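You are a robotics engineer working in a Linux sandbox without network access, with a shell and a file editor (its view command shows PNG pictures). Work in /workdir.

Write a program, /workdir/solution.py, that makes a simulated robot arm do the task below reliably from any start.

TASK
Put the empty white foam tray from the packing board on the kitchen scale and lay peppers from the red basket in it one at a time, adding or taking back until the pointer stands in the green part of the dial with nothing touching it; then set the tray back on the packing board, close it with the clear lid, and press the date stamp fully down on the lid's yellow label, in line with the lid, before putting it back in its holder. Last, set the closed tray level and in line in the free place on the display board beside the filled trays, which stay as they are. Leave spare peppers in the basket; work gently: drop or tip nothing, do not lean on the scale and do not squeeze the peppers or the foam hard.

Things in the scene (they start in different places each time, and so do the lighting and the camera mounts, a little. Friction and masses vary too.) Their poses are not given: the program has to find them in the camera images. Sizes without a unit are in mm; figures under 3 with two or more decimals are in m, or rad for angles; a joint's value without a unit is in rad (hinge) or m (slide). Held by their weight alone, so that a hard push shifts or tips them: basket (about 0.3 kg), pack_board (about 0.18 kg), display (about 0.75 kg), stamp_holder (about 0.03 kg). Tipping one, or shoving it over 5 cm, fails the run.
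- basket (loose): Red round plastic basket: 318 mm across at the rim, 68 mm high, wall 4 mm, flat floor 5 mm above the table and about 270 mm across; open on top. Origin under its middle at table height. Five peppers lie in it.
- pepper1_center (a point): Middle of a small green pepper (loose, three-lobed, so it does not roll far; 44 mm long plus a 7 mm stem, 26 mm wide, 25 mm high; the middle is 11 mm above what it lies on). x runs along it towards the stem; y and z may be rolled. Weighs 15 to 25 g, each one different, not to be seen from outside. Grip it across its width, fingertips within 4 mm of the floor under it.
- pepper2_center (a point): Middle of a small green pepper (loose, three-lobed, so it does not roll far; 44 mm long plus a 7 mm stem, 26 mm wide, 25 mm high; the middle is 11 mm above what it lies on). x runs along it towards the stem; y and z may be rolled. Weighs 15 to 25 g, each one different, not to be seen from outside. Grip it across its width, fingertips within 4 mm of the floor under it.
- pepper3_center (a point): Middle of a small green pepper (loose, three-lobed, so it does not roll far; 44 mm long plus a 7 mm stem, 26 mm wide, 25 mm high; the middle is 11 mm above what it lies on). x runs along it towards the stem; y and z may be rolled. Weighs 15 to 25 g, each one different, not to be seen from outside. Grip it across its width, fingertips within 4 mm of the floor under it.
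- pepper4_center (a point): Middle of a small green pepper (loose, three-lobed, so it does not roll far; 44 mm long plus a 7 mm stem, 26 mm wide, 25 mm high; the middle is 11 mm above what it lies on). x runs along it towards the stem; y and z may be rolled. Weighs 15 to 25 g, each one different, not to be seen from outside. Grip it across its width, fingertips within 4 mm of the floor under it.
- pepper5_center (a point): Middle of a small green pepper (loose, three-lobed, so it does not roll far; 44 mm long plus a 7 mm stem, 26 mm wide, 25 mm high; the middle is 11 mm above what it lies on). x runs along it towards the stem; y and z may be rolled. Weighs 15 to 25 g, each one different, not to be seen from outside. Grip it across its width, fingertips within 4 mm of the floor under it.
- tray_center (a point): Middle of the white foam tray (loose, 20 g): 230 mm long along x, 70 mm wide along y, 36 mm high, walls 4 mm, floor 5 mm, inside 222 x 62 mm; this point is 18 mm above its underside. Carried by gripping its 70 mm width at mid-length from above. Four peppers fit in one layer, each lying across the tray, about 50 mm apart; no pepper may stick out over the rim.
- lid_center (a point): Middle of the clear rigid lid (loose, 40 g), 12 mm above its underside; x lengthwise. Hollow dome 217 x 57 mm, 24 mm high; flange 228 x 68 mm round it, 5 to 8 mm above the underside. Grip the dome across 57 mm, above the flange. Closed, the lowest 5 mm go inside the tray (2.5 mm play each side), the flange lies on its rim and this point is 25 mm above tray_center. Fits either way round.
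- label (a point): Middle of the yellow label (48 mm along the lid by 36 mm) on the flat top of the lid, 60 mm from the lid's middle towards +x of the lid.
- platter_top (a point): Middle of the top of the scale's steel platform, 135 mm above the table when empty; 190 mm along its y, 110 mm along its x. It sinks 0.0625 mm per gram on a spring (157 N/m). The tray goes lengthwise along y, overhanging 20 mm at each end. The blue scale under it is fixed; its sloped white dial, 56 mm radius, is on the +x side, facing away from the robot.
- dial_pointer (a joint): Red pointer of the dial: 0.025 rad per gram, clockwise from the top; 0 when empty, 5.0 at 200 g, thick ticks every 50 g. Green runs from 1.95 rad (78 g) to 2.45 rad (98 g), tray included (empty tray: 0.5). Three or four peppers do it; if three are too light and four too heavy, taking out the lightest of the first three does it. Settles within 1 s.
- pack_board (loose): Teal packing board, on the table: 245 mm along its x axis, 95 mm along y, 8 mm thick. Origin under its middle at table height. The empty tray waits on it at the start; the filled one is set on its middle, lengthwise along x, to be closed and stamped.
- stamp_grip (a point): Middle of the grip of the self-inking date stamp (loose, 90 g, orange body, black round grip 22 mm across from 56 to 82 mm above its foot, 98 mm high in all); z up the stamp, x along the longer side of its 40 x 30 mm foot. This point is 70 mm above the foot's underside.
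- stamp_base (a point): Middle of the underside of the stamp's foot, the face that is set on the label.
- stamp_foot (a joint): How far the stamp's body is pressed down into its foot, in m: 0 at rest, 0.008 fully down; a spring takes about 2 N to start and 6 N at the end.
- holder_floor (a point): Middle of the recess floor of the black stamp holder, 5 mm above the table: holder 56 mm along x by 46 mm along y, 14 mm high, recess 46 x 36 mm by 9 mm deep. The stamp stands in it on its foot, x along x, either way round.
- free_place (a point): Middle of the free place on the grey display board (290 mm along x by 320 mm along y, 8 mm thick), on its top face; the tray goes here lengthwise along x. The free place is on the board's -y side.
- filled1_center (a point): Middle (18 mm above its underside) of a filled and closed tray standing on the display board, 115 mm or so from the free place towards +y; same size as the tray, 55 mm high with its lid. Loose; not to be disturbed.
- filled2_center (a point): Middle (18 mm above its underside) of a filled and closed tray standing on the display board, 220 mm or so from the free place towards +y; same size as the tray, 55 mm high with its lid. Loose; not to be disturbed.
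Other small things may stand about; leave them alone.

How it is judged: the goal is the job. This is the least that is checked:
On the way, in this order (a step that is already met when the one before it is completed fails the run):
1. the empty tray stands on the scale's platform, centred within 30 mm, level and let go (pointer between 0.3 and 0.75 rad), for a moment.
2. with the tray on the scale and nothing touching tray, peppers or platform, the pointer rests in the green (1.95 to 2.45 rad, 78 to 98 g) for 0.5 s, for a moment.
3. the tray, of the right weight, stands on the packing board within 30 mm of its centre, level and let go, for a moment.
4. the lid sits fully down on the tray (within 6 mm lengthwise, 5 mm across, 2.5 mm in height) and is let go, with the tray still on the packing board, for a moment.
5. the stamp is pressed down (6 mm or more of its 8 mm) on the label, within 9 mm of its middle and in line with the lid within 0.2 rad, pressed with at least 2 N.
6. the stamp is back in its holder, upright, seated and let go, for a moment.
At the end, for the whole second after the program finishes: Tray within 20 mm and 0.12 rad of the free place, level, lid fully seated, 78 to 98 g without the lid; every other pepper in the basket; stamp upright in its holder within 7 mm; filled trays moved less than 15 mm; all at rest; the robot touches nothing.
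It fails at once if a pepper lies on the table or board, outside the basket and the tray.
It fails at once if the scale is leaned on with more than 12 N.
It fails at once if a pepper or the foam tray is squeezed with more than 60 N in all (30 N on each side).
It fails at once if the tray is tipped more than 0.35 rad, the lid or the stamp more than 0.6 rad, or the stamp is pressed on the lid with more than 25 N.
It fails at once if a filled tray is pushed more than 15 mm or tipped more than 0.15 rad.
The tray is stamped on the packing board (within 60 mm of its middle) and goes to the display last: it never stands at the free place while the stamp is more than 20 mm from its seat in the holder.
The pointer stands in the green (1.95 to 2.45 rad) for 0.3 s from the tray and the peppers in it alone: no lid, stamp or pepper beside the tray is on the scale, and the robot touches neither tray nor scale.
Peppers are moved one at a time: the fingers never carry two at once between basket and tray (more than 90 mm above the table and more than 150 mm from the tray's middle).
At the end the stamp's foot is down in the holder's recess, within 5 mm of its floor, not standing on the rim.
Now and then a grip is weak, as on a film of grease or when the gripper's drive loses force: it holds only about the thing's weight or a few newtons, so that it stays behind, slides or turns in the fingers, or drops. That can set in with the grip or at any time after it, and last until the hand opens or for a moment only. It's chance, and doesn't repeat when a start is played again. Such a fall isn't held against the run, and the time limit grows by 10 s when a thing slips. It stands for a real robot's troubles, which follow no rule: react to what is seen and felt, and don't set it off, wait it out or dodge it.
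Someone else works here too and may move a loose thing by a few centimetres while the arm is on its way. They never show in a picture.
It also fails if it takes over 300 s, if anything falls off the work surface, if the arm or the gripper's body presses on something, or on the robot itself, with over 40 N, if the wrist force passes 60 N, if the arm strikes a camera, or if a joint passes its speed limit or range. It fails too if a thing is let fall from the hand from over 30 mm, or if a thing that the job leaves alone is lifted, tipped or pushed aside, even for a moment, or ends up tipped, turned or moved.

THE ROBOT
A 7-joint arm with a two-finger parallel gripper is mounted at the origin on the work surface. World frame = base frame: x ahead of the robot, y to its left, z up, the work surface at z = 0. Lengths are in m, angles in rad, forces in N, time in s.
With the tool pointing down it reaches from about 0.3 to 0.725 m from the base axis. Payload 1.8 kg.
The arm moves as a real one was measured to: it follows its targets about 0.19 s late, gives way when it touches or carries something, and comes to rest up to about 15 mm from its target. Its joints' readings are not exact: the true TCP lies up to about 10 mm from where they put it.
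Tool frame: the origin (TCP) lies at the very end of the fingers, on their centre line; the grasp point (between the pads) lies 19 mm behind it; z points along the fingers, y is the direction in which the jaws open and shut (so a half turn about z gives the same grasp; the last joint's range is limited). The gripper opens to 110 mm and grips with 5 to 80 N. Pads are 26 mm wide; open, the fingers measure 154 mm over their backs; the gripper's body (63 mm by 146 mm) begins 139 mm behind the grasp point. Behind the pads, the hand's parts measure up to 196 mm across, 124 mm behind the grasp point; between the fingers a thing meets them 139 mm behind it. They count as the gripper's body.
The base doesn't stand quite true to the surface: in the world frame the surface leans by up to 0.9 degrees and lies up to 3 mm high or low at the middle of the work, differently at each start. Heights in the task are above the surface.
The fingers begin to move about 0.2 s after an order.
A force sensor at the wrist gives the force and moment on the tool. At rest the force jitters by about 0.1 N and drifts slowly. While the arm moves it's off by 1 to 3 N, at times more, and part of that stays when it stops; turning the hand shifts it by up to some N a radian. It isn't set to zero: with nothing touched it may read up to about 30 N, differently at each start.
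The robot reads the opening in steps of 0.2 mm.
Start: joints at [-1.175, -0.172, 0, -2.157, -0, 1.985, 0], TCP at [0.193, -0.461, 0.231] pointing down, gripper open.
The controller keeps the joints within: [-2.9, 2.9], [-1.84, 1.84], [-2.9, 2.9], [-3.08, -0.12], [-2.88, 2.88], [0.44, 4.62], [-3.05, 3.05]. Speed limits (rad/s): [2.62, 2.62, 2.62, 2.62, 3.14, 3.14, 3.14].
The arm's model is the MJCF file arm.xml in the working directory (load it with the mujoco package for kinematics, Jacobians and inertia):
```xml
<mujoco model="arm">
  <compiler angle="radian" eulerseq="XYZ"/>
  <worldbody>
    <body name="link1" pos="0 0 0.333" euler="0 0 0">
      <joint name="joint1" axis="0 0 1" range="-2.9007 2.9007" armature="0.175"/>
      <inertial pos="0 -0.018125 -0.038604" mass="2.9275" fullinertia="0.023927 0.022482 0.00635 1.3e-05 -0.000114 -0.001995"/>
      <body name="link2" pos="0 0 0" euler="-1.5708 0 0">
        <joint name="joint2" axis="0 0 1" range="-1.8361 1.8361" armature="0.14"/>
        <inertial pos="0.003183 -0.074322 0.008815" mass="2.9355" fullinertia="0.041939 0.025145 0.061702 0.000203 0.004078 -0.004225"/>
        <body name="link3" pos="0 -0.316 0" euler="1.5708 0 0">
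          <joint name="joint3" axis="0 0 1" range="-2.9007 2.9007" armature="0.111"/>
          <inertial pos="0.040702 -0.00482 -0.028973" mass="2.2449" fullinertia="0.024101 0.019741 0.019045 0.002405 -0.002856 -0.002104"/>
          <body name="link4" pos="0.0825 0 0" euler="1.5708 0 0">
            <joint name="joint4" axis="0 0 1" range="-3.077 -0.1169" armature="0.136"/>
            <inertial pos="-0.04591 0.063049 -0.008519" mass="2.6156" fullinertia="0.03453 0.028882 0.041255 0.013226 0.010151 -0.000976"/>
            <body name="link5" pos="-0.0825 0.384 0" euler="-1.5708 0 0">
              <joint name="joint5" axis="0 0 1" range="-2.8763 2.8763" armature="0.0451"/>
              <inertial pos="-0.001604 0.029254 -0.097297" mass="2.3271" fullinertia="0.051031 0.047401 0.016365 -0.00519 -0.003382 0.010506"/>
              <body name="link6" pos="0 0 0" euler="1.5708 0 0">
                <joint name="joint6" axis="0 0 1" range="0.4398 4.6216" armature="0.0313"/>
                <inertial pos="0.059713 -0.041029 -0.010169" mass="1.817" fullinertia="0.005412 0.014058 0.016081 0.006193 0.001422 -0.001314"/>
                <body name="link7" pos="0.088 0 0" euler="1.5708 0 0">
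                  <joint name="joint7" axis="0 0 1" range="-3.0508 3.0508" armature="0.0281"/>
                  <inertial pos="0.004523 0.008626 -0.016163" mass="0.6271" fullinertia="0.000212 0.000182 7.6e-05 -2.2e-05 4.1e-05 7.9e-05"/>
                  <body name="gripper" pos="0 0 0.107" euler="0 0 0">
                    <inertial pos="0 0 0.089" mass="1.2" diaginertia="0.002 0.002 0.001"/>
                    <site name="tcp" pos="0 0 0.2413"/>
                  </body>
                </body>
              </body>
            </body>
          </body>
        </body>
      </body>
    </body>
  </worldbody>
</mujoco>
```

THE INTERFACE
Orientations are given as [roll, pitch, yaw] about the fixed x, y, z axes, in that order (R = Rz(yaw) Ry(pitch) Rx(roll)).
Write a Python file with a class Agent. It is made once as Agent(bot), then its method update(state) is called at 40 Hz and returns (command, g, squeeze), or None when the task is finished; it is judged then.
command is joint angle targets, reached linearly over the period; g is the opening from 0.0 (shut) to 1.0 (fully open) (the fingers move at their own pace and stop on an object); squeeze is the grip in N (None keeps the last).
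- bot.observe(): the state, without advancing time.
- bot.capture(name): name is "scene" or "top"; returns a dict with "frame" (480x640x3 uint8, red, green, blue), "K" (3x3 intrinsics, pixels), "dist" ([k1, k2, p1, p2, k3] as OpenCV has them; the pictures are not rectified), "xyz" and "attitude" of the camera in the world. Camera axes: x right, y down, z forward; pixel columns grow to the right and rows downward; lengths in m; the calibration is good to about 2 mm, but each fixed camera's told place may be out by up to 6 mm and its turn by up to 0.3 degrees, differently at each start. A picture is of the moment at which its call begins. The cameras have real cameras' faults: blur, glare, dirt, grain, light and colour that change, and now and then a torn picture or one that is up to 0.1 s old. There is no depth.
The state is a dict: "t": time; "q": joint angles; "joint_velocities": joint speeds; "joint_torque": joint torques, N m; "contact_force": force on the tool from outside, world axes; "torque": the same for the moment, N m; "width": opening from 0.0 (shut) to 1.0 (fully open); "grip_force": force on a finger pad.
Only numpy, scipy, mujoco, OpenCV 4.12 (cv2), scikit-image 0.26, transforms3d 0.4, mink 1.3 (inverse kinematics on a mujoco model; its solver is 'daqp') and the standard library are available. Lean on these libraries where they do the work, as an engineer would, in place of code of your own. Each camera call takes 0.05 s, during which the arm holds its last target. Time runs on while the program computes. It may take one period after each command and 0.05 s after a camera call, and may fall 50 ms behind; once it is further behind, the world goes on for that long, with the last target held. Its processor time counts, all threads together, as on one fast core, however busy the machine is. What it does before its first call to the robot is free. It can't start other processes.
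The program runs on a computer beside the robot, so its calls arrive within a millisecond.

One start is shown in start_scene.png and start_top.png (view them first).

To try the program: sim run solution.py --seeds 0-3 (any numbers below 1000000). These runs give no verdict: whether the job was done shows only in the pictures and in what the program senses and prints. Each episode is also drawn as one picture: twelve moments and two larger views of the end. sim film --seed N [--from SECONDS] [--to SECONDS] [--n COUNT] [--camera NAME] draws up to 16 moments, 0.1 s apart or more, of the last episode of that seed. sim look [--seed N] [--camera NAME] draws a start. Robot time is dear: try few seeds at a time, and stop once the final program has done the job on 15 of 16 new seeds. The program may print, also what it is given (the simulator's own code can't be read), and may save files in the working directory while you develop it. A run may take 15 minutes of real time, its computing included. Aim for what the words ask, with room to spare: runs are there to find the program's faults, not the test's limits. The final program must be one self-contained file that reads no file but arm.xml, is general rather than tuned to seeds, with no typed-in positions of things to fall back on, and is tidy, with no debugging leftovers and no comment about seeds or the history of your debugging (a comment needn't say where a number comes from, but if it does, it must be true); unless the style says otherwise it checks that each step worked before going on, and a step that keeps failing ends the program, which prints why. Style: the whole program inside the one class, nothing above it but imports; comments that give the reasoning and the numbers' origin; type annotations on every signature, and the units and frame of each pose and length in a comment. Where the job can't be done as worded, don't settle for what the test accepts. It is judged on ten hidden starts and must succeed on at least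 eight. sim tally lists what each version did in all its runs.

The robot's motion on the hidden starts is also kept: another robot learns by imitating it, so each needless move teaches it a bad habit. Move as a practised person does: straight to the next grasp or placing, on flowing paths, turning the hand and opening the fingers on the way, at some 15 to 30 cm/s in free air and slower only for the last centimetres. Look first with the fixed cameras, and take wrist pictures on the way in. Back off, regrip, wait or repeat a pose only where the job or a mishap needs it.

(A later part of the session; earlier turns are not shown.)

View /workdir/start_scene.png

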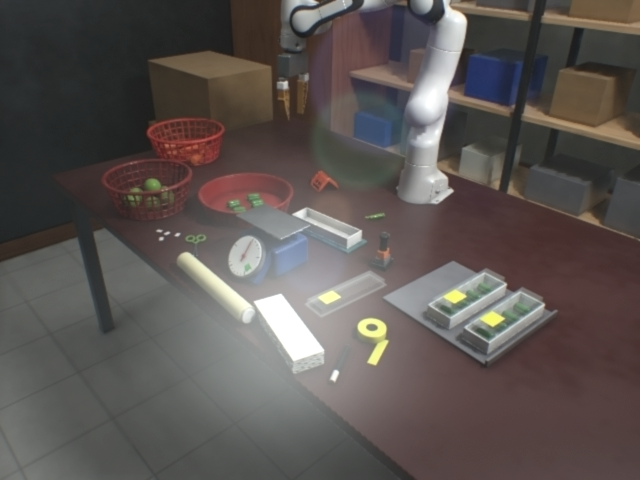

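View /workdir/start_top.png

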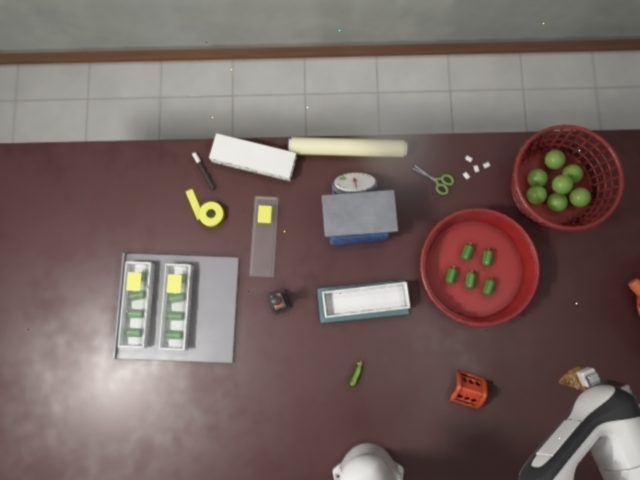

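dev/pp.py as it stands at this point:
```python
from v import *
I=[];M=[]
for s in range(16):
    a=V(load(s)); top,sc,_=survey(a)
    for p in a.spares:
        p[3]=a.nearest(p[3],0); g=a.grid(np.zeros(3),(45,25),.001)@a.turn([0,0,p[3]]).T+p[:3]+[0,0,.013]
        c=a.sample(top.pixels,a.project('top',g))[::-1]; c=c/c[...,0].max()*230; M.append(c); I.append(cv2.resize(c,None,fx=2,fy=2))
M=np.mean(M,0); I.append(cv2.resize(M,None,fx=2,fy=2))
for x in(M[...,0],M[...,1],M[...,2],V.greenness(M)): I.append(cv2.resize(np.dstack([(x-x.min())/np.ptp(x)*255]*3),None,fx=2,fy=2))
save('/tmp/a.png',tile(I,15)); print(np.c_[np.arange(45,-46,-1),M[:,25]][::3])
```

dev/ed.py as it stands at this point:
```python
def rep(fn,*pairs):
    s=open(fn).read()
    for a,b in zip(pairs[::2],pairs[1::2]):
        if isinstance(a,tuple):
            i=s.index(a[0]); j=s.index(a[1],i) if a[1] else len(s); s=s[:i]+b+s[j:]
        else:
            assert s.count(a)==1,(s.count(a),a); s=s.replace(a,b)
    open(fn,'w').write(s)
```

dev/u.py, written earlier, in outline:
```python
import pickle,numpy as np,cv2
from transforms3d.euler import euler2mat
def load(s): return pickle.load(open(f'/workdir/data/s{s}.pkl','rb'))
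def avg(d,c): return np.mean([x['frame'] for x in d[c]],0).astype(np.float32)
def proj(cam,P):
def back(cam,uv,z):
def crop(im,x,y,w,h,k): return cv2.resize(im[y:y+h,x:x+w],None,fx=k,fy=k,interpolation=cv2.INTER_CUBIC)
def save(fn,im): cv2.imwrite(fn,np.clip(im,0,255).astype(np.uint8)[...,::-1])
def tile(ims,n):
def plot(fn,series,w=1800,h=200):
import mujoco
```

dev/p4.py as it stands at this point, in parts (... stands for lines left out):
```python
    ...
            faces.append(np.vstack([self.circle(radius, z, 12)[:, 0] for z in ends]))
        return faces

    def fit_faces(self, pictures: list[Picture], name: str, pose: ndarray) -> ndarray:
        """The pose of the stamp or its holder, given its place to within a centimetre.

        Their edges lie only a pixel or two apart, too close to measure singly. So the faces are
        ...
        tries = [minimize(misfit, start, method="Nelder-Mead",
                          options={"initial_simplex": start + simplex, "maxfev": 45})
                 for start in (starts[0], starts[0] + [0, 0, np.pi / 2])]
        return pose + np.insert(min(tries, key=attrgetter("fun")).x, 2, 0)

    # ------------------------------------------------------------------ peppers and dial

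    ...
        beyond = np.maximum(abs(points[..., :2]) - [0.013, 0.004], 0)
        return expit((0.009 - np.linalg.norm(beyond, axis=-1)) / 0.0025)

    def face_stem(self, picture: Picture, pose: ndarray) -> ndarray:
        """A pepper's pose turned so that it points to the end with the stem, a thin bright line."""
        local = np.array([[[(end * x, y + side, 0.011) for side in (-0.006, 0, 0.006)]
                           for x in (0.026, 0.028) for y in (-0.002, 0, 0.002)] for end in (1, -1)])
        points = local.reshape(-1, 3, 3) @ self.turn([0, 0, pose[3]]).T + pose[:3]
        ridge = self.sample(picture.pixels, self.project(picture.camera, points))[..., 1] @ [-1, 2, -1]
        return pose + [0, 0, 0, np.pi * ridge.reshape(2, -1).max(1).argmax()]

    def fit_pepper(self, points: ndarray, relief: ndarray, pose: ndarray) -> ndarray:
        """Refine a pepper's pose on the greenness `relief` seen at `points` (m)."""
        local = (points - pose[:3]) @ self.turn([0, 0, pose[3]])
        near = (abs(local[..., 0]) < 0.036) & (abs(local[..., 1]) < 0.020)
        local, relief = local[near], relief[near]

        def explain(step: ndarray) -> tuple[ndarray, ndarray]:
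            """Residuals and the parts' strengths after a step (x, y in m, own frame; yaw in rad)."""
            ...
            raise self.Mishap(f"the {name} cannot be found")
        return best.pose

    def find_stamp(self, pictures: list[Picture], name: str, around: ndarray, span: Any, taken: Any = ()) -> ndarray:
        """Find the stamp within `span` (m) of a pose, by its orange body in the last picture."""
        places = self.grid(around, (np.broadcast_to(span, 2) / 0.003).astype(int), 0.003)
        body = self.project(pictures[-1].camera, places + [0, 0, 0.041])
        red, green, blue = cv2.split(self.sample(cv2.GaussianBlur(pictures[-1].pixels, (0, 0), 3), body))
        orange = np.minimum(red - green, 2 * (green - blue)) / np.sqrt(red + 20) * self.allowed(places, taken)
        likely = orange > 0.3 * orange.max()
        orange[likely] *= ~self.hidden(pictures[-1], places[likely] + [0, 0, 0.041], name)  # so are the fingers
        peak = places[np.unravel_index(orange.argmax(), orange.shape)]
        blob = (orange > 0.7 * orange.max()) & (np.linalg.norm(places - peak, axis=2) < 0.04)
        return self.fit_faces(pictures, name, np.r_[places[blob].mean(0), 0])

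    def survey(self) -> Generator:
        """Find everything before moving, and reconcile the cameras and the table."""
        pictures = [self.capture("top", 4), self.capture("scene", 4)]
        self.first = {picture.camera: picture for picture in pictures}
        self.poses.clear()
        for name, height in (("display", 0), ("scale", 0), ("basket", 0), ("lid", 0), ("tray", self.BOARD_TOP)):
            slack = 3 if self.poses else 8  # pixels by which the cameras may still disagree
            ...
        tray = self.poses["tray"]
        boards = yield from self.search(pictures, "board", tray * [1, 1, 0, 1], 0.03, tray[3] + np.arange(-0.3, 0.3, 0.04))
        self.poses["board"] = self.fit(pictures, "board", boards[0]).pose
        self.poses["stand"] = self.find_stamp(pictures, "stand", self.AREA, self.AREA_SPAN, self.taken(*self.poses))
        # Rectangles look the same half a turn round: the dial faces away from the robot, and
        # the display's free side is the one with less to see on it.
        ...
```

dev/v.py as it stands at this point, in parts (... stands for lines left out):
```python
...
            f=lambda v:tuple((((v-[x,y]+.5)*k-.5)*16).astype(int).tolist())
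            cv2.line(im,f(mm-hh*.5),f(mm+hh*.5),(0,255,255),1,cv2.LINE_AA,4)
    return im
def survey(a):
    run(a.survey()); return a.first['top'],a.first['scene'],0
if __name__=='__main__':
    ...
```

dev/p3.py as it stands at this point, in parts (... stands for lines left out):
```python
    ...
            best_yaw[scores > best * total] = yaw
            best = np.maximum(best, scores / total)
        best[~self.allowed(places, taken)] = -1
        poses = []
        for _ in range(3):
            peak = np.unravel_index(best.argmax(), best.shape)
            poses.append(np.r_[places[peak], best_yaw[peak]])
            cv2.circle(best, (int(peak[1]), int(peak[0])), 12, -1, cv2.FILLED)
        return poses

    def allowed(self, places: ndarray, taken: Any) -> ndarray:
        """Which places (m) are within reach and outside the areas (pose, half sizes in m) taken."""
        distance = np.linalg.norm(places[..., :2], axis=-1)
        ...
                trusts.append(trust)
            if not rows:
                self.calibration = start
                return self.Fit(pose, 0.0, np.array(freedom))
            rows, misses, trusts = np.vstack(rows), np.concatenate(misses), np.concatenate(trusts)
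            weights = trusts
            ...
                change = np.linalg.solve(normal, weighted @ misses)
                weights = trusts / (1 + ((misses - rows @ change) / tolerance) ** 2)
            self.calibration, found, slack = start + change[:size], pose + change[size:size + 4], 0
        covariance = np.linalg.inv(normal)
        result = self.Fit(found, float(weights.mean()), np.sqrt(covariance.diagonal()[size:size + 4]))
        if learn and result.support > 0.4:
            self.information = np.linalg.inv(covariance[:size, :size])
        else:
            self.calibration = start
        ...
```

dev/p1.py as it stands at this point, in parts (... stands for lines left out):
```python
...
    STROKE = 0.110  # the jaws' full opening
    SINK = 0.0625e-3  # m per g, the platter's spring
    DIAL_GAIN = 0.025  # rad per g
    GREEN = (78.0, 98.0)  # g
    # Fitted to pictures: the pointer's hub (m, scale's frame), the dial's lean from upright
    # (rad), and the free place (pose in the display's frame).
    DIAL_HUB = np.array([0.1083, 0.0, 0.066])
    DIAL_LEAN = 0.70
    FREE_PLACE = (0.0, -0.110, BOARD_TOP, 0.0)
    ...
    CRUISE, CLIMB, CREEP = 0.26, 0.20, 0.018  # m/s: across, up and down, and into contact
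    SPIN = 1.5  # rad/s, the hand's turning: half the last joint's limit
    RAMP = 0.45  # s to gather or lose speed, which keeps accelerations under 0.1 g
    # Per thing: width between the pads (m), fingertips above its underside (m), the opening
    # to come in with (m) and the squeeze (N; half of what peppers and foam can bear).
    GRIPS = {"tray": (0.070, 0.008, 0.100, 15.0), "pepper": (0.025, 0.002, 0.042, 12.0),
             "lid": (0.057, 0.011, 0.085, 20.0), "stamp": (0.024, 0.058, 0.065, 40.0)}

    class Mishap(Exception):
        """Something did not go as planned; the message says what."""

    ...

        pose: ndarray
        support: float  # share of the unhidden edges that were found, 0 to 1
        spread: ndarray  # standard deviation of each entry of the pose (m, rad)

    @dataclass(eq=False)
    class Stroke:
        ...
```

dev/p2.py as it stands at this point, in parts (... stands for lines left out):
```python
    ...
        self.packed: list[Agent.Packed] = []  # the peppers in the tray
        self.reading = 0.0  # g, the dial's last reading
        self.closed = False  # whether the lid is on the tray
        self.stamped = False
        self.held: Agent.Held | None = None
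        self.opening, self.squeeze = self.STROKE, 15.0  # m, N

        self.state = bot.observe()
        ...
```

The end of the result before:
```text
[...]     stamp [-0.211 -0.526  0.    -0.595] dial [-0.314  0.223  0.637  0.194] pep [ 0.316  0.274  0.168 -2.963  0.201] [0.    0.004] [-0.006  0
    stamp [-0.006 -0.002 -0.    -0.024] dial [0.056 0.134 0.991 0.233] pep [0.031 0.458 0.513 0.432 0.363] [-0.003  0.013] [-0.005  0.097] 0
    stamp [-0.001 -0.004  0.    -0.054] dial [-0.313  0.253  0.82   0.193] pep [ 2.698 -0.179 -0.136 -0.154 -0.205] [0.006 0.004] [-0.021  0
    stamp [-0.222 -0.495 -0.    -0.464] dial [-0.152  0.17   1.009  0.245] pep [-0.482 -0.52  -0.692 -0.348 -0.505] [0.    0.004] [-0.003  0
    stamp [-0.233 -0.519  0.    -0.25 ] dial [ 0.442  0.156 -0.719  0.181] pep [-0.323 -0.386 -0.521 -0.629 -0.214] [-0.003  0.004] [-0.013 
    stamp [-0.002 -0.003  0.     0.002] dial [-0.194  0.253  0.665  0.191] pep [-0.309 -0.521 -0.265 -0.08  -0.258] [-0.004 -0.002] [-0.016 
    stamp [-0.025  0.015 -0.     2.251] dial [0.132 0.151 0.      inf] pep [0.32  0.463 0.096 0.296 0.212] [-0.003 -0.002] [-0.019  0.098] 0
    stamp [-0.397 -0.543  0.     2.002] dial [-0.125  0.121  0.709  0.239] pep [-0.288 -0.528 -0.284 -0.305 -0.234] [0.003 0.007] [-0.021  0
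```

```bash
cd /workdir/dev; export OMP_NUM_THREADS=1; cat > pp.py <<'E'
from v import *
I=[];P=pickle.load(open('stampP.pkl','rb'))
for s in range(16):
    a=V(load(s)); top,sc,_=survey(a); o=[]
    for pose in a.spares:
        pose[3]=a.nearest(pose[3],0)
        local = np.array([[[(end * x, y + side, 0.011) for side in (-0.006, 0, 0.006)] for y in (-0.002, 0, 0.002) for x in (0.025, 0.027,.029)] for end in (1, -1)])
        points = local.reshape(-1, 3, 3) @ a.turn([0, 0, pose[3]]).T + pose[:3]; c=a.sample(top.pixels, a.project('top', points),cv2.INTER_CUBIC)
        body=a.sample(top.pixels,a.project('top',pose[None,None,:3]+[0,0,.013]))[0,0,1]
        r=(c.sum(2)@[-1,2,-1]).reshape(2,3,3).mean(2).max(1)/body; o.append(r.round(2).tolist())
    print(s,o)
    I+=[overlay(a,p,[('stand',P[s])],P[s][:3]+[0,0,.045],40,56,6) for p in(top,sc)]
save('/tmp/a.png',tile(I,8))
E
python pp.py
```

View /tmp/a.png

```text
0 [[0.22, -0.11], [0.59, -0.09], [0.45, -0.07], [-0.17, 0.01], [0.21, -0.09]]
1 [[0.57, -0.04], [0.79, -0.01], [0.7, -0.02], [0.91, 0.05], [0.55, -0.02]]
2 [[0.53, -0.09], [0.59, 0.04], [0.33, 0.16], [0.83, 0.16], [0.68, -0.0]]
3 [[0.61, 0.06], [0.71, -0.34], [0.79, 0.02], [0.59, 0.22], [0.76, 0.11]]
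4 [[0.27, -0.1], [-0.48, -0.06], [-0.09, -0.03], [0.17, -0.14], [0.2, -0.08]]
5 [[0.06, -0.07], [0.46, -0.04], [0.43, -0.07], [0.61, 0.09], [0.66, -0.07]]
6 [[0.02, 0.03], [0.11, 0.14], [0.9, 0.05], [0.38, 0.05], [0.21, -0.08]]
7 [[0.79, -0.2], [0.54, 0.01], [0.68, -0.24], [0.56, -0.49], [0.91, -0.15]]
8 [[0.02, -0.11], [1.38, -0.03], [0.52, 0.06], [-0.65, -0.09], [0.01, -0.03]]
9 [[0.84, -0.05], [0.91, 0.05], [0.67, 0.0], [0.49, -0.01], [0.79, -0.01]]
10 [[-0.36, -0.02], [0.87, 0.02], [0.46, 0.01], [0.21, -0.0], [0.28, -0.04]]
11 [[0.19, 0.0], [0.18, -0.02], [0.19, 0.0], [0.0, -0.01], [0.23, 0.0]]
12 [[0.32, 0.02], [0.54, 0.03], [0.4, -0.19], [-0.04, -0.62], [0.23, 0.14]]
13 [[0.37, -0.08], [0.37, -0.04], [0.48, 0.06], [0.28, 0.06], [0.48, 0.02]]
14 [[0.46, -0.04], [0.17, 0.22], [0.62, -0.24], [0.35, -0.18], [0.28, -0.32]]
15 [[0.24, -0.06], [0.08, -0.12], [-0.18, -0.42], [-0.02, 0.05], [-0.28, -0.26]]
```

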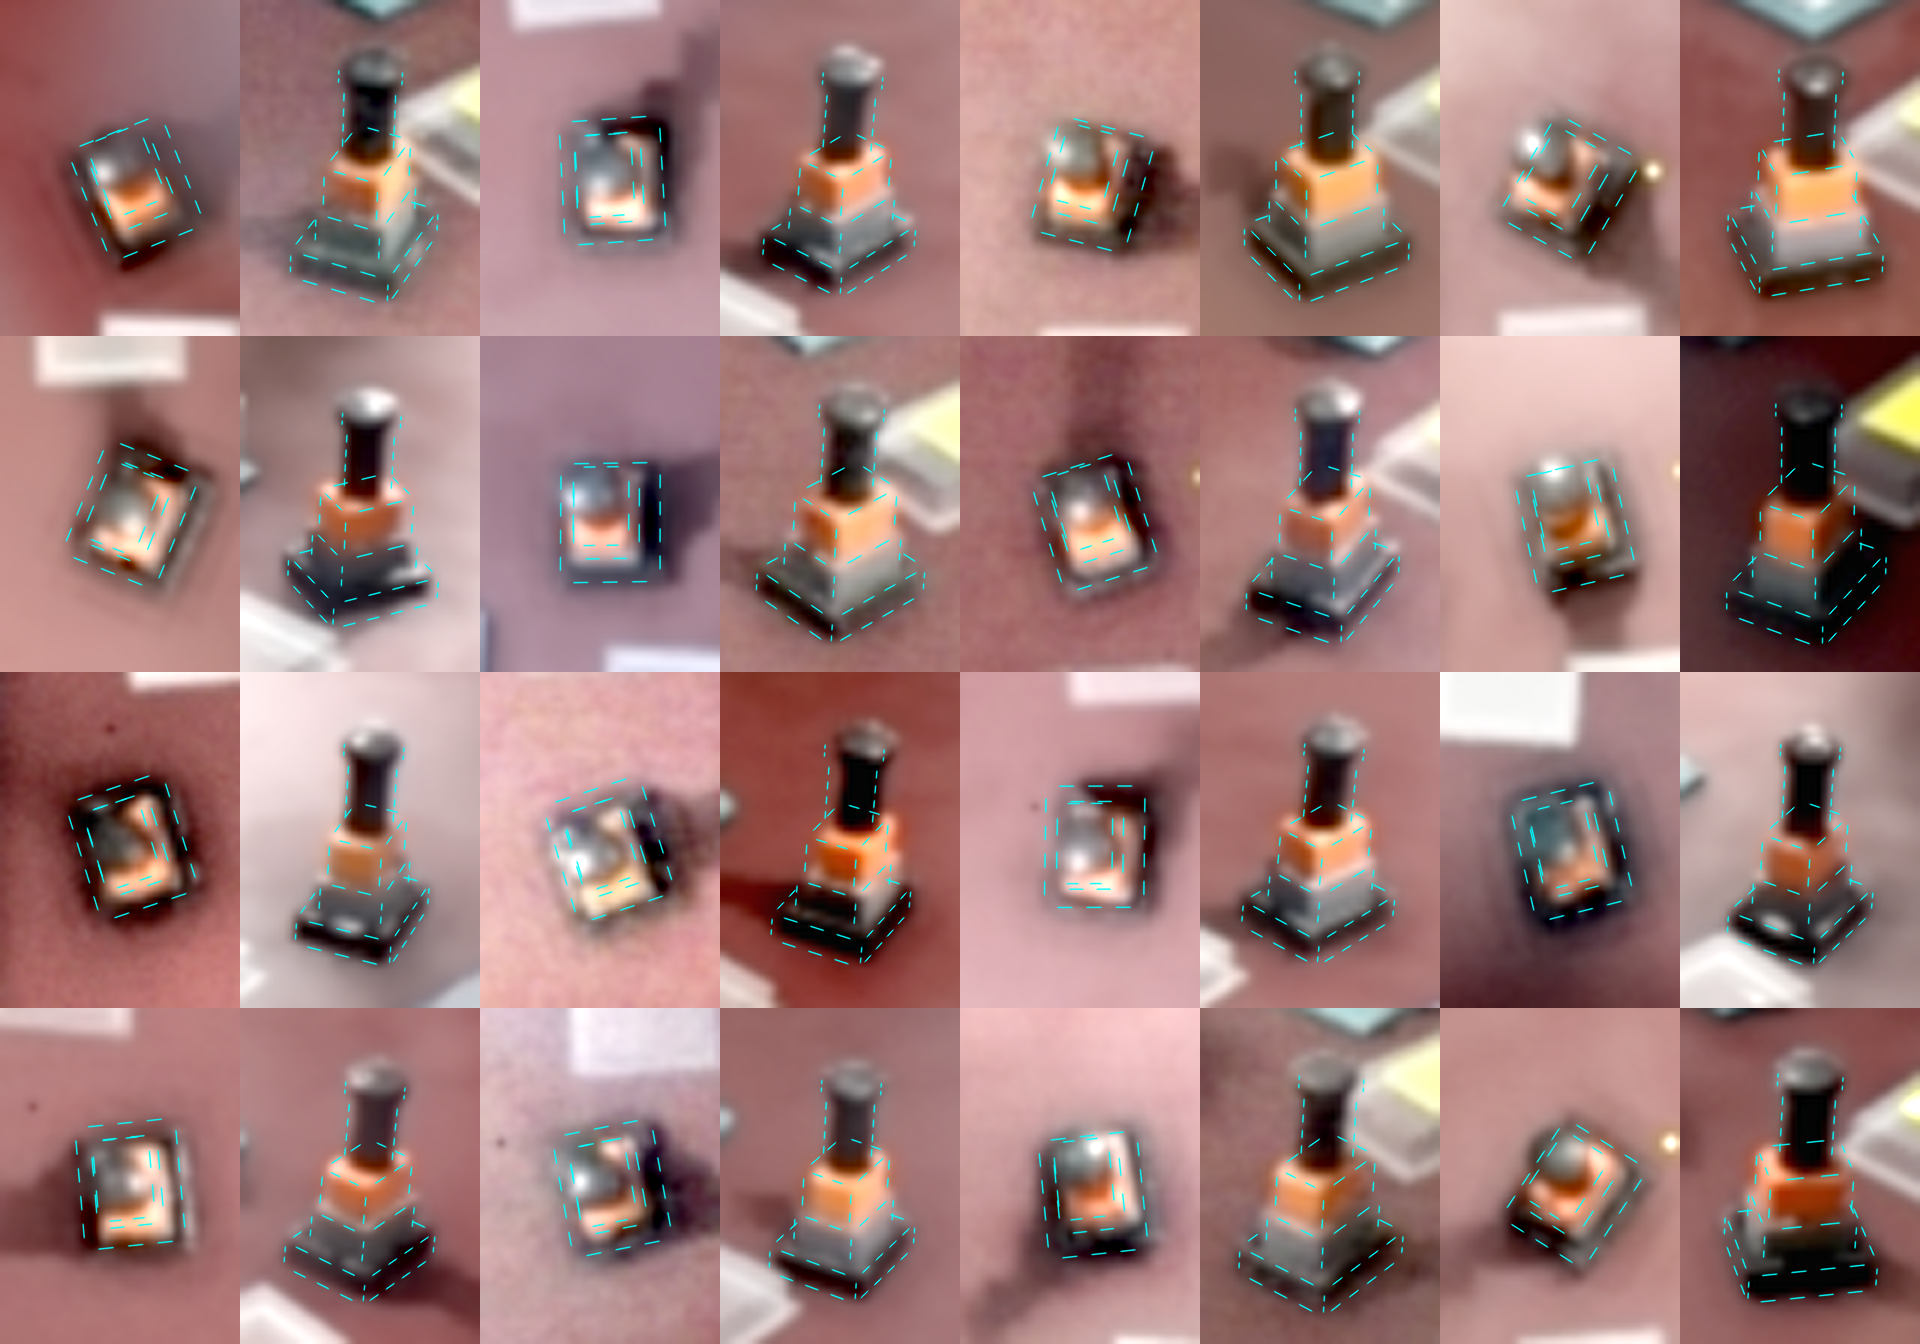

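```bash
cd /workdir/dev; export OMP_NUM_THREADS=1; python - <<'E'
from ed import rep
rep('p4.py',('    def face_stem','    def fit_pepper'),'''    def face_stem(self, picture: Picture, pose: ndarray) -> ndarray:
        """A pepper's pose turned to point at its stem, which shows as a thin bright line.

        A stem in the pepper's own shadow does not show; the far end is then taken for it.
        """
        yaw = self.nearest(pose[3], 0)
        local = np.array([[(end * x, y + side, 0.011) for side in (-0.006, 0, 0.006)]
                          for end in (1, -1) for y in (-0.002, 0, 0.002) for x in (0.025, 0.027, 0.029)])
        at = self.project(picture.camera, local @ self.turn([0, 0, yaw]).T + pose[:3])
        brightness = self.sample(picture.pixels, at, cv2.INTER_CUBIC).sum(2)
        far, near = (brightness @ [-1, 2, -1]).reshape(2, 3, 3).mean(2).max(1) / brightness.mean()
        return np.r_[pose[:3], yaw + np.pi * (near > max(far, 0) + 0.1)]

''',
('    def find_stamp','    def survey'),'''    def find_stamp(self, pictures: list[Picture], name: str, around: ndarray, span: Any,
                   taken: Any = ()) -> Generator[None, None, Fit]:
        """Find the stamp within `span` (m along x, y) of the pose `around`.

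        Orange spots in the scene picture, which comes last, propose places; edges judge them.
        """
        red, green, blue = cv2.split(pictures[-1].pixels)
        orange = np.minimum(red - green, 2 * (green - blue)).clip(0) / np.sqrt(red + 20)
        places = self.grid(around, (np.broadcast_to(span, 2) / 0.003).astype(int), 0.003)
        orange = self.sample(cv2.GaussianBlur(orange, (0, 0), 3), self.project("scene", places + [0, 0, 0.041]))
        fits = []
        for peak in self.peaks(orange * self.allowed(places, taken)):
            poses = yield from self.search(pictures, name, np.r_[places[peak], 0], 0.02, np.arange(0, np.pi, 0.2))
            fits.append(self.fit(pictures, name, poses[0], freedom=self.EXACT))
        return self.fit_faces(pictures, name, max(fits, key=attrgetter("support")).pose)

''',
'''self.poses["stand"] = self.find_stamp(pictures, "stand", self.AREA, self.AREA_SPAN, self.taken(*self.poses))''',
'''stand = yield from self.find_stamp(pictures, "stand", self.AREA, self.AREA_SPAN, self.taken(*self.poses))
        self.poses["stand"] = stand.pose''',
'''name: str, pose: ndarray) -> ndarray:
        """The pose of the stamp or its holder, given''','''name: str, pose: ndarray) -> Fit:
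        """Fit the stamp or its holder, given''',
'''        return pose + np.insert(min(tries, key=attrgetter("fun")).x, 2, 0)
''','''        pose = pose + np.insert(min(tries, key=attrgetter("fun")).x, 2, 0)
        return self.Fit(pose, self.fit(pictures, name, pose, freedom=self.EXACT).support)
''')
rep('p3.py',('        poses = []\n','    def allowed'),'''        return [np.r_[places[peak], best_yaw[peak]] for peak in self.peaks(best)]

    @staticmethod
    def peaks(scores: ndarray) -> list[tuple]:
        """The indices of the three highest scores that lie 12 cells or more apart."""
        peaks = []
        for _ in range(3):
            _, _, _, (column, row) = cv2.minMaxLoc(scores)
            peaks.append((row, column))
            scores = cv2.circle(scores.copy(), (column, row), 12, -2, cv2.FILLED)
        return peaks

''','self.Fit(pose, 0.0, np.array(freedom))','self.Fit(pose, 0.0)',
'''        covariance = np.linalg.inv(normal)
        result = self.Fit(found, float(weights.mean()), np.sqrt(covariance.diagonal()[size:size + 4]))''','''        result = self.Fit(found, float(weights.mean()))''','covariance[:size, :size]','np.linalg.inv(normal)[:size, :size]')
rep('p1.py','        spread: ndarray  # standard deviation of each entry of the pose (m, rad)\n','')
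E
cat > p5.py <<'E'
    # ------------------------------------------------------------------ the job

    def run(self) -> Generator:
        """Do the steps in order, each again after a mishap, but not for ever."""
        yield from self.survey()
        for step in (self.put_tray_on_scale, self.fill_tray, self.put_tray_on_board,
                     self.close_tray, self.stamp_label, self.put_tray_on_display):
            for tries_left in range(4, -1, -1):
                try:
                    yield from step()
                    break
                except self.Mishap as mishap:
                    if not tries_left:
                        raise self.Mishap(f"{step.__name__} keeps failing: {mishap}") from mishap
                    print(f"{step.__name__} at {self.state['t']:.1f} s: {mishap}; trying again.")
                yield from self.recover()
        print(f"Done: {len(self.packed)} peppers, {self.reading:.1f} g with the tray.")

    def recover(self) -> Generator:
        self.brake()
        for _ in range(40):
            yield
        raise self.Mishap("no recovery")

    def put_tray_on_scale(self) -> Generator:
        """Set the empty tray on the platter, lengthwise along its y."""
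        yield from self.pick("tray")
        # The platter's spring is far too soft to feel, so it is met by height: 1 mm into it.
        top = self.PLATTER_TOP - self.SINK * self.TRAY_GRAMS
        place = self.compose(self.poses["scale"], [0, 0, top - 0.001, np.pi / 2])
        self.travel(self.holding_at(place))
        yield from self.arrive()
        self.poses["tray"] = yield from self.release()
        self.poses["tray"][2], self.reading = top, self.TRAY_GRAMS

    def fill_tray(self) -> Generator:
        """Add or take back peppers until the pointer rests in the green."""
        low, high = self.GREEN
        for _ in range(12):
            unweighed = sum(pepper.grams is None for pepper in self.packed)
            if self.reading + 25 * unweighed < low:  # too light even with the heaviest pepper
                yield from self.add_pepper()
                continue
            yield from self.weigh_hands_off()
            # What else could be had by taking one back, by how far inside the green it would be.
            inside = {pepper: min(self.reading - pepper.grams - low, high - self.reading + pepper.grams)
                      for pepper in self.packed}
            best = max(inside, key=inside.get)
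            if self.reading < low + self.DIAL_MARGIN and len(self.packed) < 4:
                yield from self.add_pepper()
            elif self.reading > high - self.DIAL_MARGIN and (inside[best] > high - self.reading or self.reading > high):
                yield from self.take_back(best)
            else:
                return
        raise self.Mishap("no choice of peppers brings the pointer into the green")

    def add_pepper(self) -> Generator:
        """Lay one more pepper across the tray, reading the dial while the hand is away."""
        yield from self.pick_spare()
        self.check_scale([self.capture("top", 1), self.capture("scene", 1)])
        yield from self.pack()

    def pack(self) -> Generator:
        """Lay the held pepper in the innermost free slot of the tray."""
        slot = next((x for x in self.SLOTS if all(abs(x - pepper.place[0]) > 0.038 for pepper in self.packed)), None)
        if slot is None:
            raise self.Mishap("the tray has no room for the pepper")
        tray = self.poses["tray"]
        place = self.compose(tray, [slot, 0, self.FLOOR - 0.001, np.pi / 2])
        place[3] = self.nearest(place[3], self.held_pose()[3])
        self.travel(self.holding_at(self.compose(place, [-0.0035, 0, 0, 0])), 0.004, 0.04)  # back by half the stem
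        yield from self.arrive()
        place = yield from self.release()
        self.packed.append(self.Packed(self.relative(tray, place) * [1, 1, 0, 1] + [0, 0, self.FLOOR, 0]))

    def take_back(self, pepper: Packed) -> Generator:
        """Return a pepper from the tray to a free spot in the basket."""
        pose = self.compose(self.poses["tray"], pepper.place)
        self.reach_for("pepper", pose)
        yield from self.grip("pepper", pose)
        self.packed.remove(pepper)
        self.look_in_basket(self.capture("top"))
        floor = self.poses["basket"] + [0, 0, self.FLOOR, 0]
        spots = floor[:3] + np.vstack([self.circle(radius, 0, 16)[:, 0] for radius in (0.03, 0.06, 0.085)])
        room = [min([0.06] + [self.apart(spot, other) for other in self.spares]) - 0.01 * self.apart(spot, pose)
                for spot in spots]  # 60 mm is room enough; of such spots the nearest wins
        self.travel(self.holding_at(np.r_[spots[np.argmax(room)], pose[3]]), 0.004, 0.04)
        yield from self.arrive()
        self.check_scale([self.capture("top", 3), self.capture("scene", 3)])
        self.spares.append((yield from self.release()))

    def weigh_hands_off(self) -> Generator:
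        """Lift the hand clear of the tray and read the dial once it has settled."""
        tray = self.poses["tray"]
        settled = self.state["t"] + 0.9  # s; the fingers let go a moment ago
        if self.apart(self.destination(), tray) < 0.15:
            self.rise(tray[2] + self.TRAY_HEIGHT + 0.026)
            yield from self.pause(settled - self.state["t"])
            self.check_scale([self.capture("scene", 4)])

    def check_scale(self, pictures: list[Picture]) -> None:
        """Read the dial, check it against what was put on the scale, and note new weights."""
        grams, errors = np.array([self.read_pointer(picture) for picture in pictures]).T
        if errors.min() > 1.5:
            raise self.Mishap("the dial cannot be read")
        reading = np.average(grams, weights=errors ** -2)
        new = [pepper for pepper in self.packed if pepper.grams is None]
        added = reading - self.TRAY_GRAMS - sum(pepper.grams or 0 for pepper in self.packed)
        if not 15 * len(new) - 4 < added < 25 * len(new) + 4:  # a pepper weighs 15 to 25 g
            raise self.Mishap(f"the dial shows {reading:.0f} g for the tray and {len(self.packed)} peppers")
        for pepper in new:
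            pepper.grams = added / len(new)
        self.reading = reading
        self.poses["tray"][2] = self.PLATTER_TOP - self.SINK * reading
        if len(pictures) > 1:
            self.poses["tray"] = self.fit(pictures, "tray", self.poses["tray"], slack=2).pose

    def put_tray_on_board(self) -> Generator:
        """Set the filled tray on the middle of the packing board."""
        yield from self.pick("tray")
        yield from self.set_down_on("board", (0, 0, self.BOARD_TOP, 0))
        self.poses["tray"] = yield from self.release()
        self.poses["tray"][2] = self.BOARD_TOP

    def close_tray(self) -> Generator:
        """Seat the lid, its label at the end nearer the stamp."""
        yield from self.pick("lid")
        yield from self.relocate("tray", [self.capture("top", 3), self.capture("scene")])
        tray = self.poses["tray"]
        towards_stamp = self.poses["stand"] - tray
        tray[3] = self.nearest(tray[3], np.arctan2(towards_stamp[1], towards_stamp[0]))
        yield from self.set_down_on("tray", (0, 0, self.LID_SEAT, 0), 2 * np.pi)
        self.poses["lid"] = yield from self.release()
        self.closed = True

    def stamp_label(self) -> Generator:
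        """Press the stamp on the label and put it back."""
        yield from self.pick("stand")
        self.poses["holder"] = self.poses.pop("stand")
        yield from self.relocate("lid", [self.capture("top"), self.capture("scene")])
        yield from self.press()
        yield from self.set_down_on("holder", (0, 0, self.FLOOR, 0))
        self.poses["stand"] = (yield from self.release()) * [1, 1, 0, 1]
        del self.poses["holder"]

    def press(self) -> Generator:
        """Press the held stamp fully down on the label."""
        free = yield from self.set_down_on("lid", (self.LABEL_OFFSET, 0, self.LID_HEIGHT, 0))
        self.queue([0, 0, -0.024, 0], 0.024 / 0.015, 0.15)
        while self.moving() and self.wrenches[-1][2] - free[2] < 9:
            yield
        self.brake(0.05)
        for _ in range(10):
            yield

    def put_tray_on_display(self) -> Generator:
        """Set the closed tray in the free place and lift the hand clear."""
        yield from self.pick("tray")
        del self.poses["lid"]
        yield from self.set_down_on("display", self.FREE_PLACE)
        self.poses["tray"] = yield from self.release()
        self.rise(0.11)
        yield from self.arrive()

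    # ------------------------------------------------------------------ picking and placing

    def rise(self, height: float) -> None:
        """Queue a move straight up to a fingertip height (m)."""
        step = max(height - self.destination()[2], 0)
        self.queue([0, 0, step, 0], step / self.CLIMB)

    def turned_within_reach(self, goal: ndarray, period: float) -> ndarray:
        """The tool pose `goal`, turned by whole periods (rad) to need the least turning."""
        bearing = np.arctan2(goal[1], goal[0])
        yaw = self.nearest(goal[3], self.destination()[3], period)
        if abs(yaw - bearing) > 2.6:  # joint 7 ends at 3.05 rad
            yaw = self.nearest(yaw, bearing, period)
        return np.r_[goal[:3], yaw]

    def held_pose(self) -> ndarray:
        """The present pose of the held thing."""
        return self.compose(self.tool_pose(), self.held.offset)

    def holding_at(self, place: ndarray, period: float = np.pi) -> ndarray:
        """The tool pose that has the held thing at the pose `place`, give or take `period` (rad)."""
        goal = self.turned_within_reach(place - [0, 0, 0, self.held.offset[3]], period)
        return self.compose(goal, self.held.offset * [-1, -1, -1, 0])

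    def reach_for(self, name: str, pose: ndarray, hover: float = 0.0) -> None:
        """Queue the move to grip a thing at `pose`, or to `hover` (m) above the grip."""
        _, height, self.opening, self.squeeze = self.GRIPS[name][1:]
        goal = self.turned_within_reach(pose + [0, 0, height + hover, 0], np.pi)
        if name == "stamp":  # its grip is round
            goal[3] = self.destination()[3]
        self.travel(goal, 0.0 if hover else 0.004, 0.04)

    def relocate(self, name: str, pictures: list[Picture], swing: float = 0.0) -> Generator[None, None, Fit]:
        """Look for a thing within 5 cm and `swing` (rad) of where it was, and note its pose."""
        pose = self.poses[name]
        poses = yield from self.search(pictures, name, pose, 0.05, pose[3] + np.arange(-swing, swing + 0.01, 0.05))
        found = self.fit(pictures, name, poses[0])
        self.poses[name] = found.pose
        return found

    def pick(self, name: str) -> Generator:
        """Grip the tray, the lid or the stamp."""
        thing, lift = ("stamp", [0, 0, self.FLOOR, 0]) if name == "stand" else (name, 0)
        if not self.hand_seen:
            self.reach_for(thing, self.poses[name] + lift, 0.045)
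            yield from self.arrive()
            self.look_at_hand(8)
            self.refit(list(self.first.values()))
            self.hand_seen = True
        self.reach_for(thing, self.poses[name] + lift)
        yield from self.arrive(0.1)
        self.capture("top"), self.capture("scene")
        yield from self.grip(thing, self.poses[name] + lift)

    def pick_spare(self) -> Generator:
        """Grip the pepper in the basket that leaves the fingers most room."""
        self.look_in_basket(self.capture("top"))
        if not self.spares:
            raise self.Mishap("no pepper is to be seen in the basket")
        pose = max(self.spares, key=self.finger_room)
        self.reach_for("pepper", pose)
        for within in (0.3, 0.2, 0.1):
            yield from self.arrive(within)
            self.capture("top")
        yield from self.grip("pepper", pose)
        self.spares = [other for other in self.spares if other is not pose]

    def finger_room(self, pose: ndarray) -> float:
        """How far (m) the fingers stay from other peppers' axes and the wall when gripping one."""
        fingers = [self.compose(pose, [x, y, 0, 0]) for x in (-0.013, 0.013) for y in (-0.028, 0.028)]
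        others = [self.compose(other, [x, 0, 0, 0]) for other in self.spares if other is not pose
                  for x in (-0.012, 0, 0.012)]
        return min([self.apart(finger, other) for finger in fingers for other in others]
                   + [0.14 - self.apart(finger, self.poses["basket"]) for finger in fingers])

    def look_at_hand(self, slack: int = 2) -> list[Picture]:
        """Improve the calibration from pictures of the resting hand, and return them."""
        pictures = [self.capture("top"), self.capture("scene")]
        self.fit(pictures, "hand", np.zeros(4), True, slack, self.EXACT)
        return pictures

    def grip(self, name: str, pose: ndarray) -> Generator:
        """Finish the move, close on the thing at `pose` and check that it is there."""
        size, width, *_ = self.GRIPS[name]
        yield from self.arrive(0.003)  # the fingers take 0.2 s to start
        self.opening = 0.0
        widths = deque([1.0], 4)
        for _ in range(60):
            yield from self.tick()
            widths.append(self.state["width"] * self.STROKE)
            if np.ptp(widths) < 0.0005 and (self.state["grip_force"] > 2 or widths[-1] < width + 0.005):
                break
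        yield from self.arrive()
        if abs(widths[-1] - width) > 0.006:
            raise self.Mishap(f"the fingers closed to {1000 * widths[-1]:.0f} mm, not on the {name}")
        self.look_at_hand()
        # The jaws centre the thing and, unless it is round, square it.
        x, _, z, yaw = self.relative(self.tool_pose(), pose)
        yaw = yaw if name == "stamp" else self.nearest(0, yaw)
        self.held = self.Held(name, np.array([x, 0, z, yaw]), size, widths[-1])

    def set_down_on(self, base: str, spot: Any, period: float = np.pi) -> Generator[None, None, ndarray]:
        """Lower the held thing until it rests at `spot`, a pose in the frame of the thing `base`."""
        goal = self.holding_at(self.compose(self.poses[base], spot), period)
        miss, free = yield from self.touch_down(goal, 0.011)
        print("TOUCH", base, round(miss * 1e3, 1), np.round(self.wrenches[-1] - free, 2))
        self.capture("top"), self.capture("scene")
        return free

    def release(self) -> Generator[None, None, ndarray]:
        """Open just enough to let go; returns the pose at which the thing was left."""
        pose, self.opening = self.held_pose(), self.held.width + self.SLACK[self.held.name]
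        self.held = None
        for _ in range(40):
            yield
            if self.state["width"] * self.STROKE > self.opening - 0.003:
                break
        return pose

E
python - <<'E'
from ed import rep
rep('p1.py',('    # Per thing: width','    class Mishap'),'''    # Per thing: its length and width (m), its width between the pads (m), the fingertips' height
    # above its underside (m), the opening to come in with (m) and the squeeze (N).
    GRIPS = {"tray": ((0.230, 0.070), 0.070, 0.008, 0.100, 15.0),
             "pepper": ((0.058, 0.026), 0.025, 0.002, 0.042, 12.0),
             "lid": ((0.228, 0.068), 0.057, 0.011, 0.085, 20.0),
             "stamp": ((0.040, 0.030), 0.024, 0.058, 0.065, 40.0)}
    SLACK = {"tray": 0.014, "pepper": 0.009, "lid": 0.020, "stamp": 0.020}  # m to open by on letting go
    SLOTS = (-0.024, 0.024, -0.072, 0.072)  # m along the tray; inner ones first, to keep it balanced

''','''(78.0, 98.0)  # g
''','''(78.0, 98.0)  # g
    TRAY_GRAMS = 20.0
    DIAL_MARGIN = 1.0  # g by which a reading should be inside the green
''')
rep('p2.py','        self.stamped = False\n','        self.stamped = False\n        self.hand_seen = False\n')
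E
cat > tail.py <<'E'


import pickle, time, os, threading
_Base = Agent
class Agent(_Base):
    def __init__(s, bot):
        s.L = []; s.PICS = []; s.EV = []
        class B:
            observe = staticmethod(bot.observe)
            def capture(_, n):
                r = bot.capture(n); s.PICS[-1]['shots'].append(r); return r
        super().__init__(B())
    def capture(s, camera, frames=1):
        import sys
        s.PICS.append(dict(cam=camera, st=s.bot.observe(), shots=[], why=sys._getframe(1).f_code.co_name, moving=s.moving(), cal=s.calibration.copy(),
             poses={k: v.copy() for k, v in s.poses.items()}, held=s.held and (s.held.name, s.held.offset.copy()), spares=list(s.spares)))
        return super().capture(camera, frames)
    def ev(s, *a): s.EV.append('%.1f ' % s.state['t'] + ' '.join(str(np.round(x, 2)) if not isinstance(x, str) else x for x in a))
    def fit(s, pictures, name, pose, *a, **k):
        r = super().fit(pictures, name, pose, *a, **k)
        if s.L: s.ev('fit', name, '+'.join(p.camera for p in pictures), (r.pose - s.poses.get(name, pose)) * 1e3, r.support)
        return r
    def read_pointer(s, p):
        r = super().read_pointer(p); s.ev('dial', p.camera, r); return r
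    def grip(s, name, *a):
        r = yield from super().grip(name, *a); s.ev('GRIP', name, s.held.width * 1e3, s.state['grip_force'], s.held.offset * 1e3); return r
    def update(s, st):
        t = time.process_time()
        try: r = super().update(st)
        except Exception:
            import traceback; print(traceback.format_exc()); r = None
        s.L.append((st, r, s.reference(s.clock - s.DELAY), s.tool_pose(), time.process_time() - t))
        if r is None:
            s.capture('top', 3); s.capture('scene', 3)
            fn = '/workdir/data/r_%d.pkl' % (time.time() * 1e6)
            pickle.dump(dict(L=s.L, PICS=s.PICS, EV=s.EV), open(fn, 'wb')); print('FILE', fn)
        return r
E
cat > go.sh <<'E'
#!/bin/bash
cd /workdir; cat dev/p1.py dev/p2.py dev/p5.py dev/p6.py dev/p3.py dev/p4.py | sed -e :a -e '/^\n*$/{$d;N;ba' -e '}' > solution.py; cat solution.py dev/tail.py > dev/logged.py
[ -z "$1" ] && exit
sim run dev/logged.py --seeds $1 > /tmp/o.txt; python - <<'P'
import re,os
t=open('/tmp/o.txt').read()
for b in re.split(r'(?m)^(?=seed \d+:)',t):
    m=re.search(r'FILE (\S+)',b)
    if m: os.rename(m[1],'/workdir/data/r%s.pkl'%re.match(r'seed (\d+)',b)[1])
print(re.sub(r'.*FILE.*\n','',t))
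P
E
cat > show.py <<'E'
from u import *
import sys
d=pickle.load(open(f'/workdir/data/r{sys.argv[1]}.pkl','rb')); lo,hi=map(float,sys.argv[2:4]) if len(sys.argv)>2 else (0,1e9)
print('\n'.join(e for e in d['EV'] if lo<=float(e.split()[0])<=hi))
L=[l for l in d['L'][:-1] if lo<=l[0]['t']<=hi]; t=[l[0]['t'] for l in L]; g=lambda k:np.array([l[0][k] for l in L]); X=np.array([l[3] for l in L]); R=np.array([l[2] for l in L])
plot('/tmp/a.png',[('xyz',t,X[:,:3]),('z',t,X[:,2]),('err mm',t,((X-R)[:,:3]*1e3).clip(-6,6)),('F',t,g('contact_force')-g('contact_force')[0]),('M',t,g('torque')-g('torque')[0]),('w,grip',t,np.c_[g('width')*110,g('grip_force')]),('speed',t,[np.linalg.norm(fk(l[0]['q'])[2][:3]@l[0]['joint_velocities']) for l in L]),('cpu',t,np.clip([l[4] for l in L],0,.15))],h=170)
E
chmod +x go.sh; python v.py | grep stamp | cut -c1-120; time ./go.sh 1
```

```text
    stamp [-0.424 -0.543  0.     1.218] dial [-0.27   0.265  0.536  0.181] pep [-0.652 -0.571 -0.411 -0.775 -0.437] [-0.
    stamp [ 0.001 -0.005 -0.     0.007] dial [0.548 0.321 0.197 0.178] pep [0.437 0.387 0.306 0.705 0.392] [0.006 0.001]
    stamp [-0.003 -0.001 -0.     3.145] dial [-0.303  0.229  0.913  0.17 ] pep [-0.365 -0.29  -0.638 -0.6   -0.669] [-0.
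    stamp [-0.     0.001 -0.     3.154] dial [0.222 0.134 0.137 0.324] pep [-0.043  0.331 -0.01   0.094 -0.102] [0.003 0
    stamp [ 0.001 -0.004 -0.     3.21 ] dial [0.104 0.25  0.484 0.225] pep [-0.383 -0.465 -0.617 -0.506 -0.6  ] [-0.006 
    stamp [-0.001 -0.002  0.    -0.002] dial [-0.01   0.205  0.677  0.183] pep [-0.46  -0.471 -0.481 -0.072 -0.374] [0. 
    stamp [-0.433 -0.53   0.     1.12 ] dial [-0.497  0.248  0.521  0.213] pep [ 0.052  0.01  -0.139 -0.211 -0.191] [-0.
    stamp [-0.008 -0.004  0.    -0.009] dial [0.063 0.112 0.759 0.219] pep [-0.036 -0.513 -0.392 -0.129 -0.251] [ 0.    
    stamp [ 0.    -0.    -0.    -0.012] dial [-0.314  0.223  0.637  0.194] pep [0.316 0.274 0.168 0.178 0.201] [0.    0.
    stamp [-0.005 -0.    -0.    -0.03 ] dial [0.056 0.134 0.991 0.233] pep [0.031 0.458 0.513 0.432 0.363] [-0.003  0.01
    stamp [-0.001 -0.004 -0.     3.083] dial [-0.313  0.253  0.82   0.193] pep [-0.444 -0.179 -0.136 -0.154 -0.205] [0.0
    stamp [-0.222 -0.495 -0.    -0.451] dial [-0.152  0.17   1.009  0.245] pep [-0.482 -0.52  -0.692 -0.348 -0.505] [0. 
    stamp [-0.226 -0.531 -0.     1.341] dial [ 0.442  0.156 -0.719  0.181] pep [-0.323 -0.386 -0.521 -0.629 -0.214] [-0.
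    stamp [-0.001 -0.002  0.     0.003] dial [-0.194  0.253  0.665  0.191] pep [-0.309 -0.521 -0.265 -0.08  -0.258] [-0.
    stamp [-0.    -0.002 -0.    -0.017] dial [0.132 0.151 0.      inf] pep [0.32  0.463 0.096 0.296 0.212] [-0.003 -0.00
    stamp [-0.     0.001 -0.     3.132] dial [-0.125  0.121  0.709  0.239] pep [-0.288 -0.528 -0.284 -0.305 -0.234] [0.0
seed 1: ran (13.05 s, 1.68 s of it while the program computed)
  peaks (forces smoothed over 0.04 s; joint_speed as a share of its limit): {'wrist_N': 26.78, 'joint_speed': 0.44}
  printed:
    fill_tray at 10.4 s: the hand bumped into something; trying again.
    Giving up: no recovery.
seed 1 drawn, picture: /workdir/pics/film_19_1.png
1 run


real	0m30.067s
user	0m0.070s
sys	0m0.012s
```

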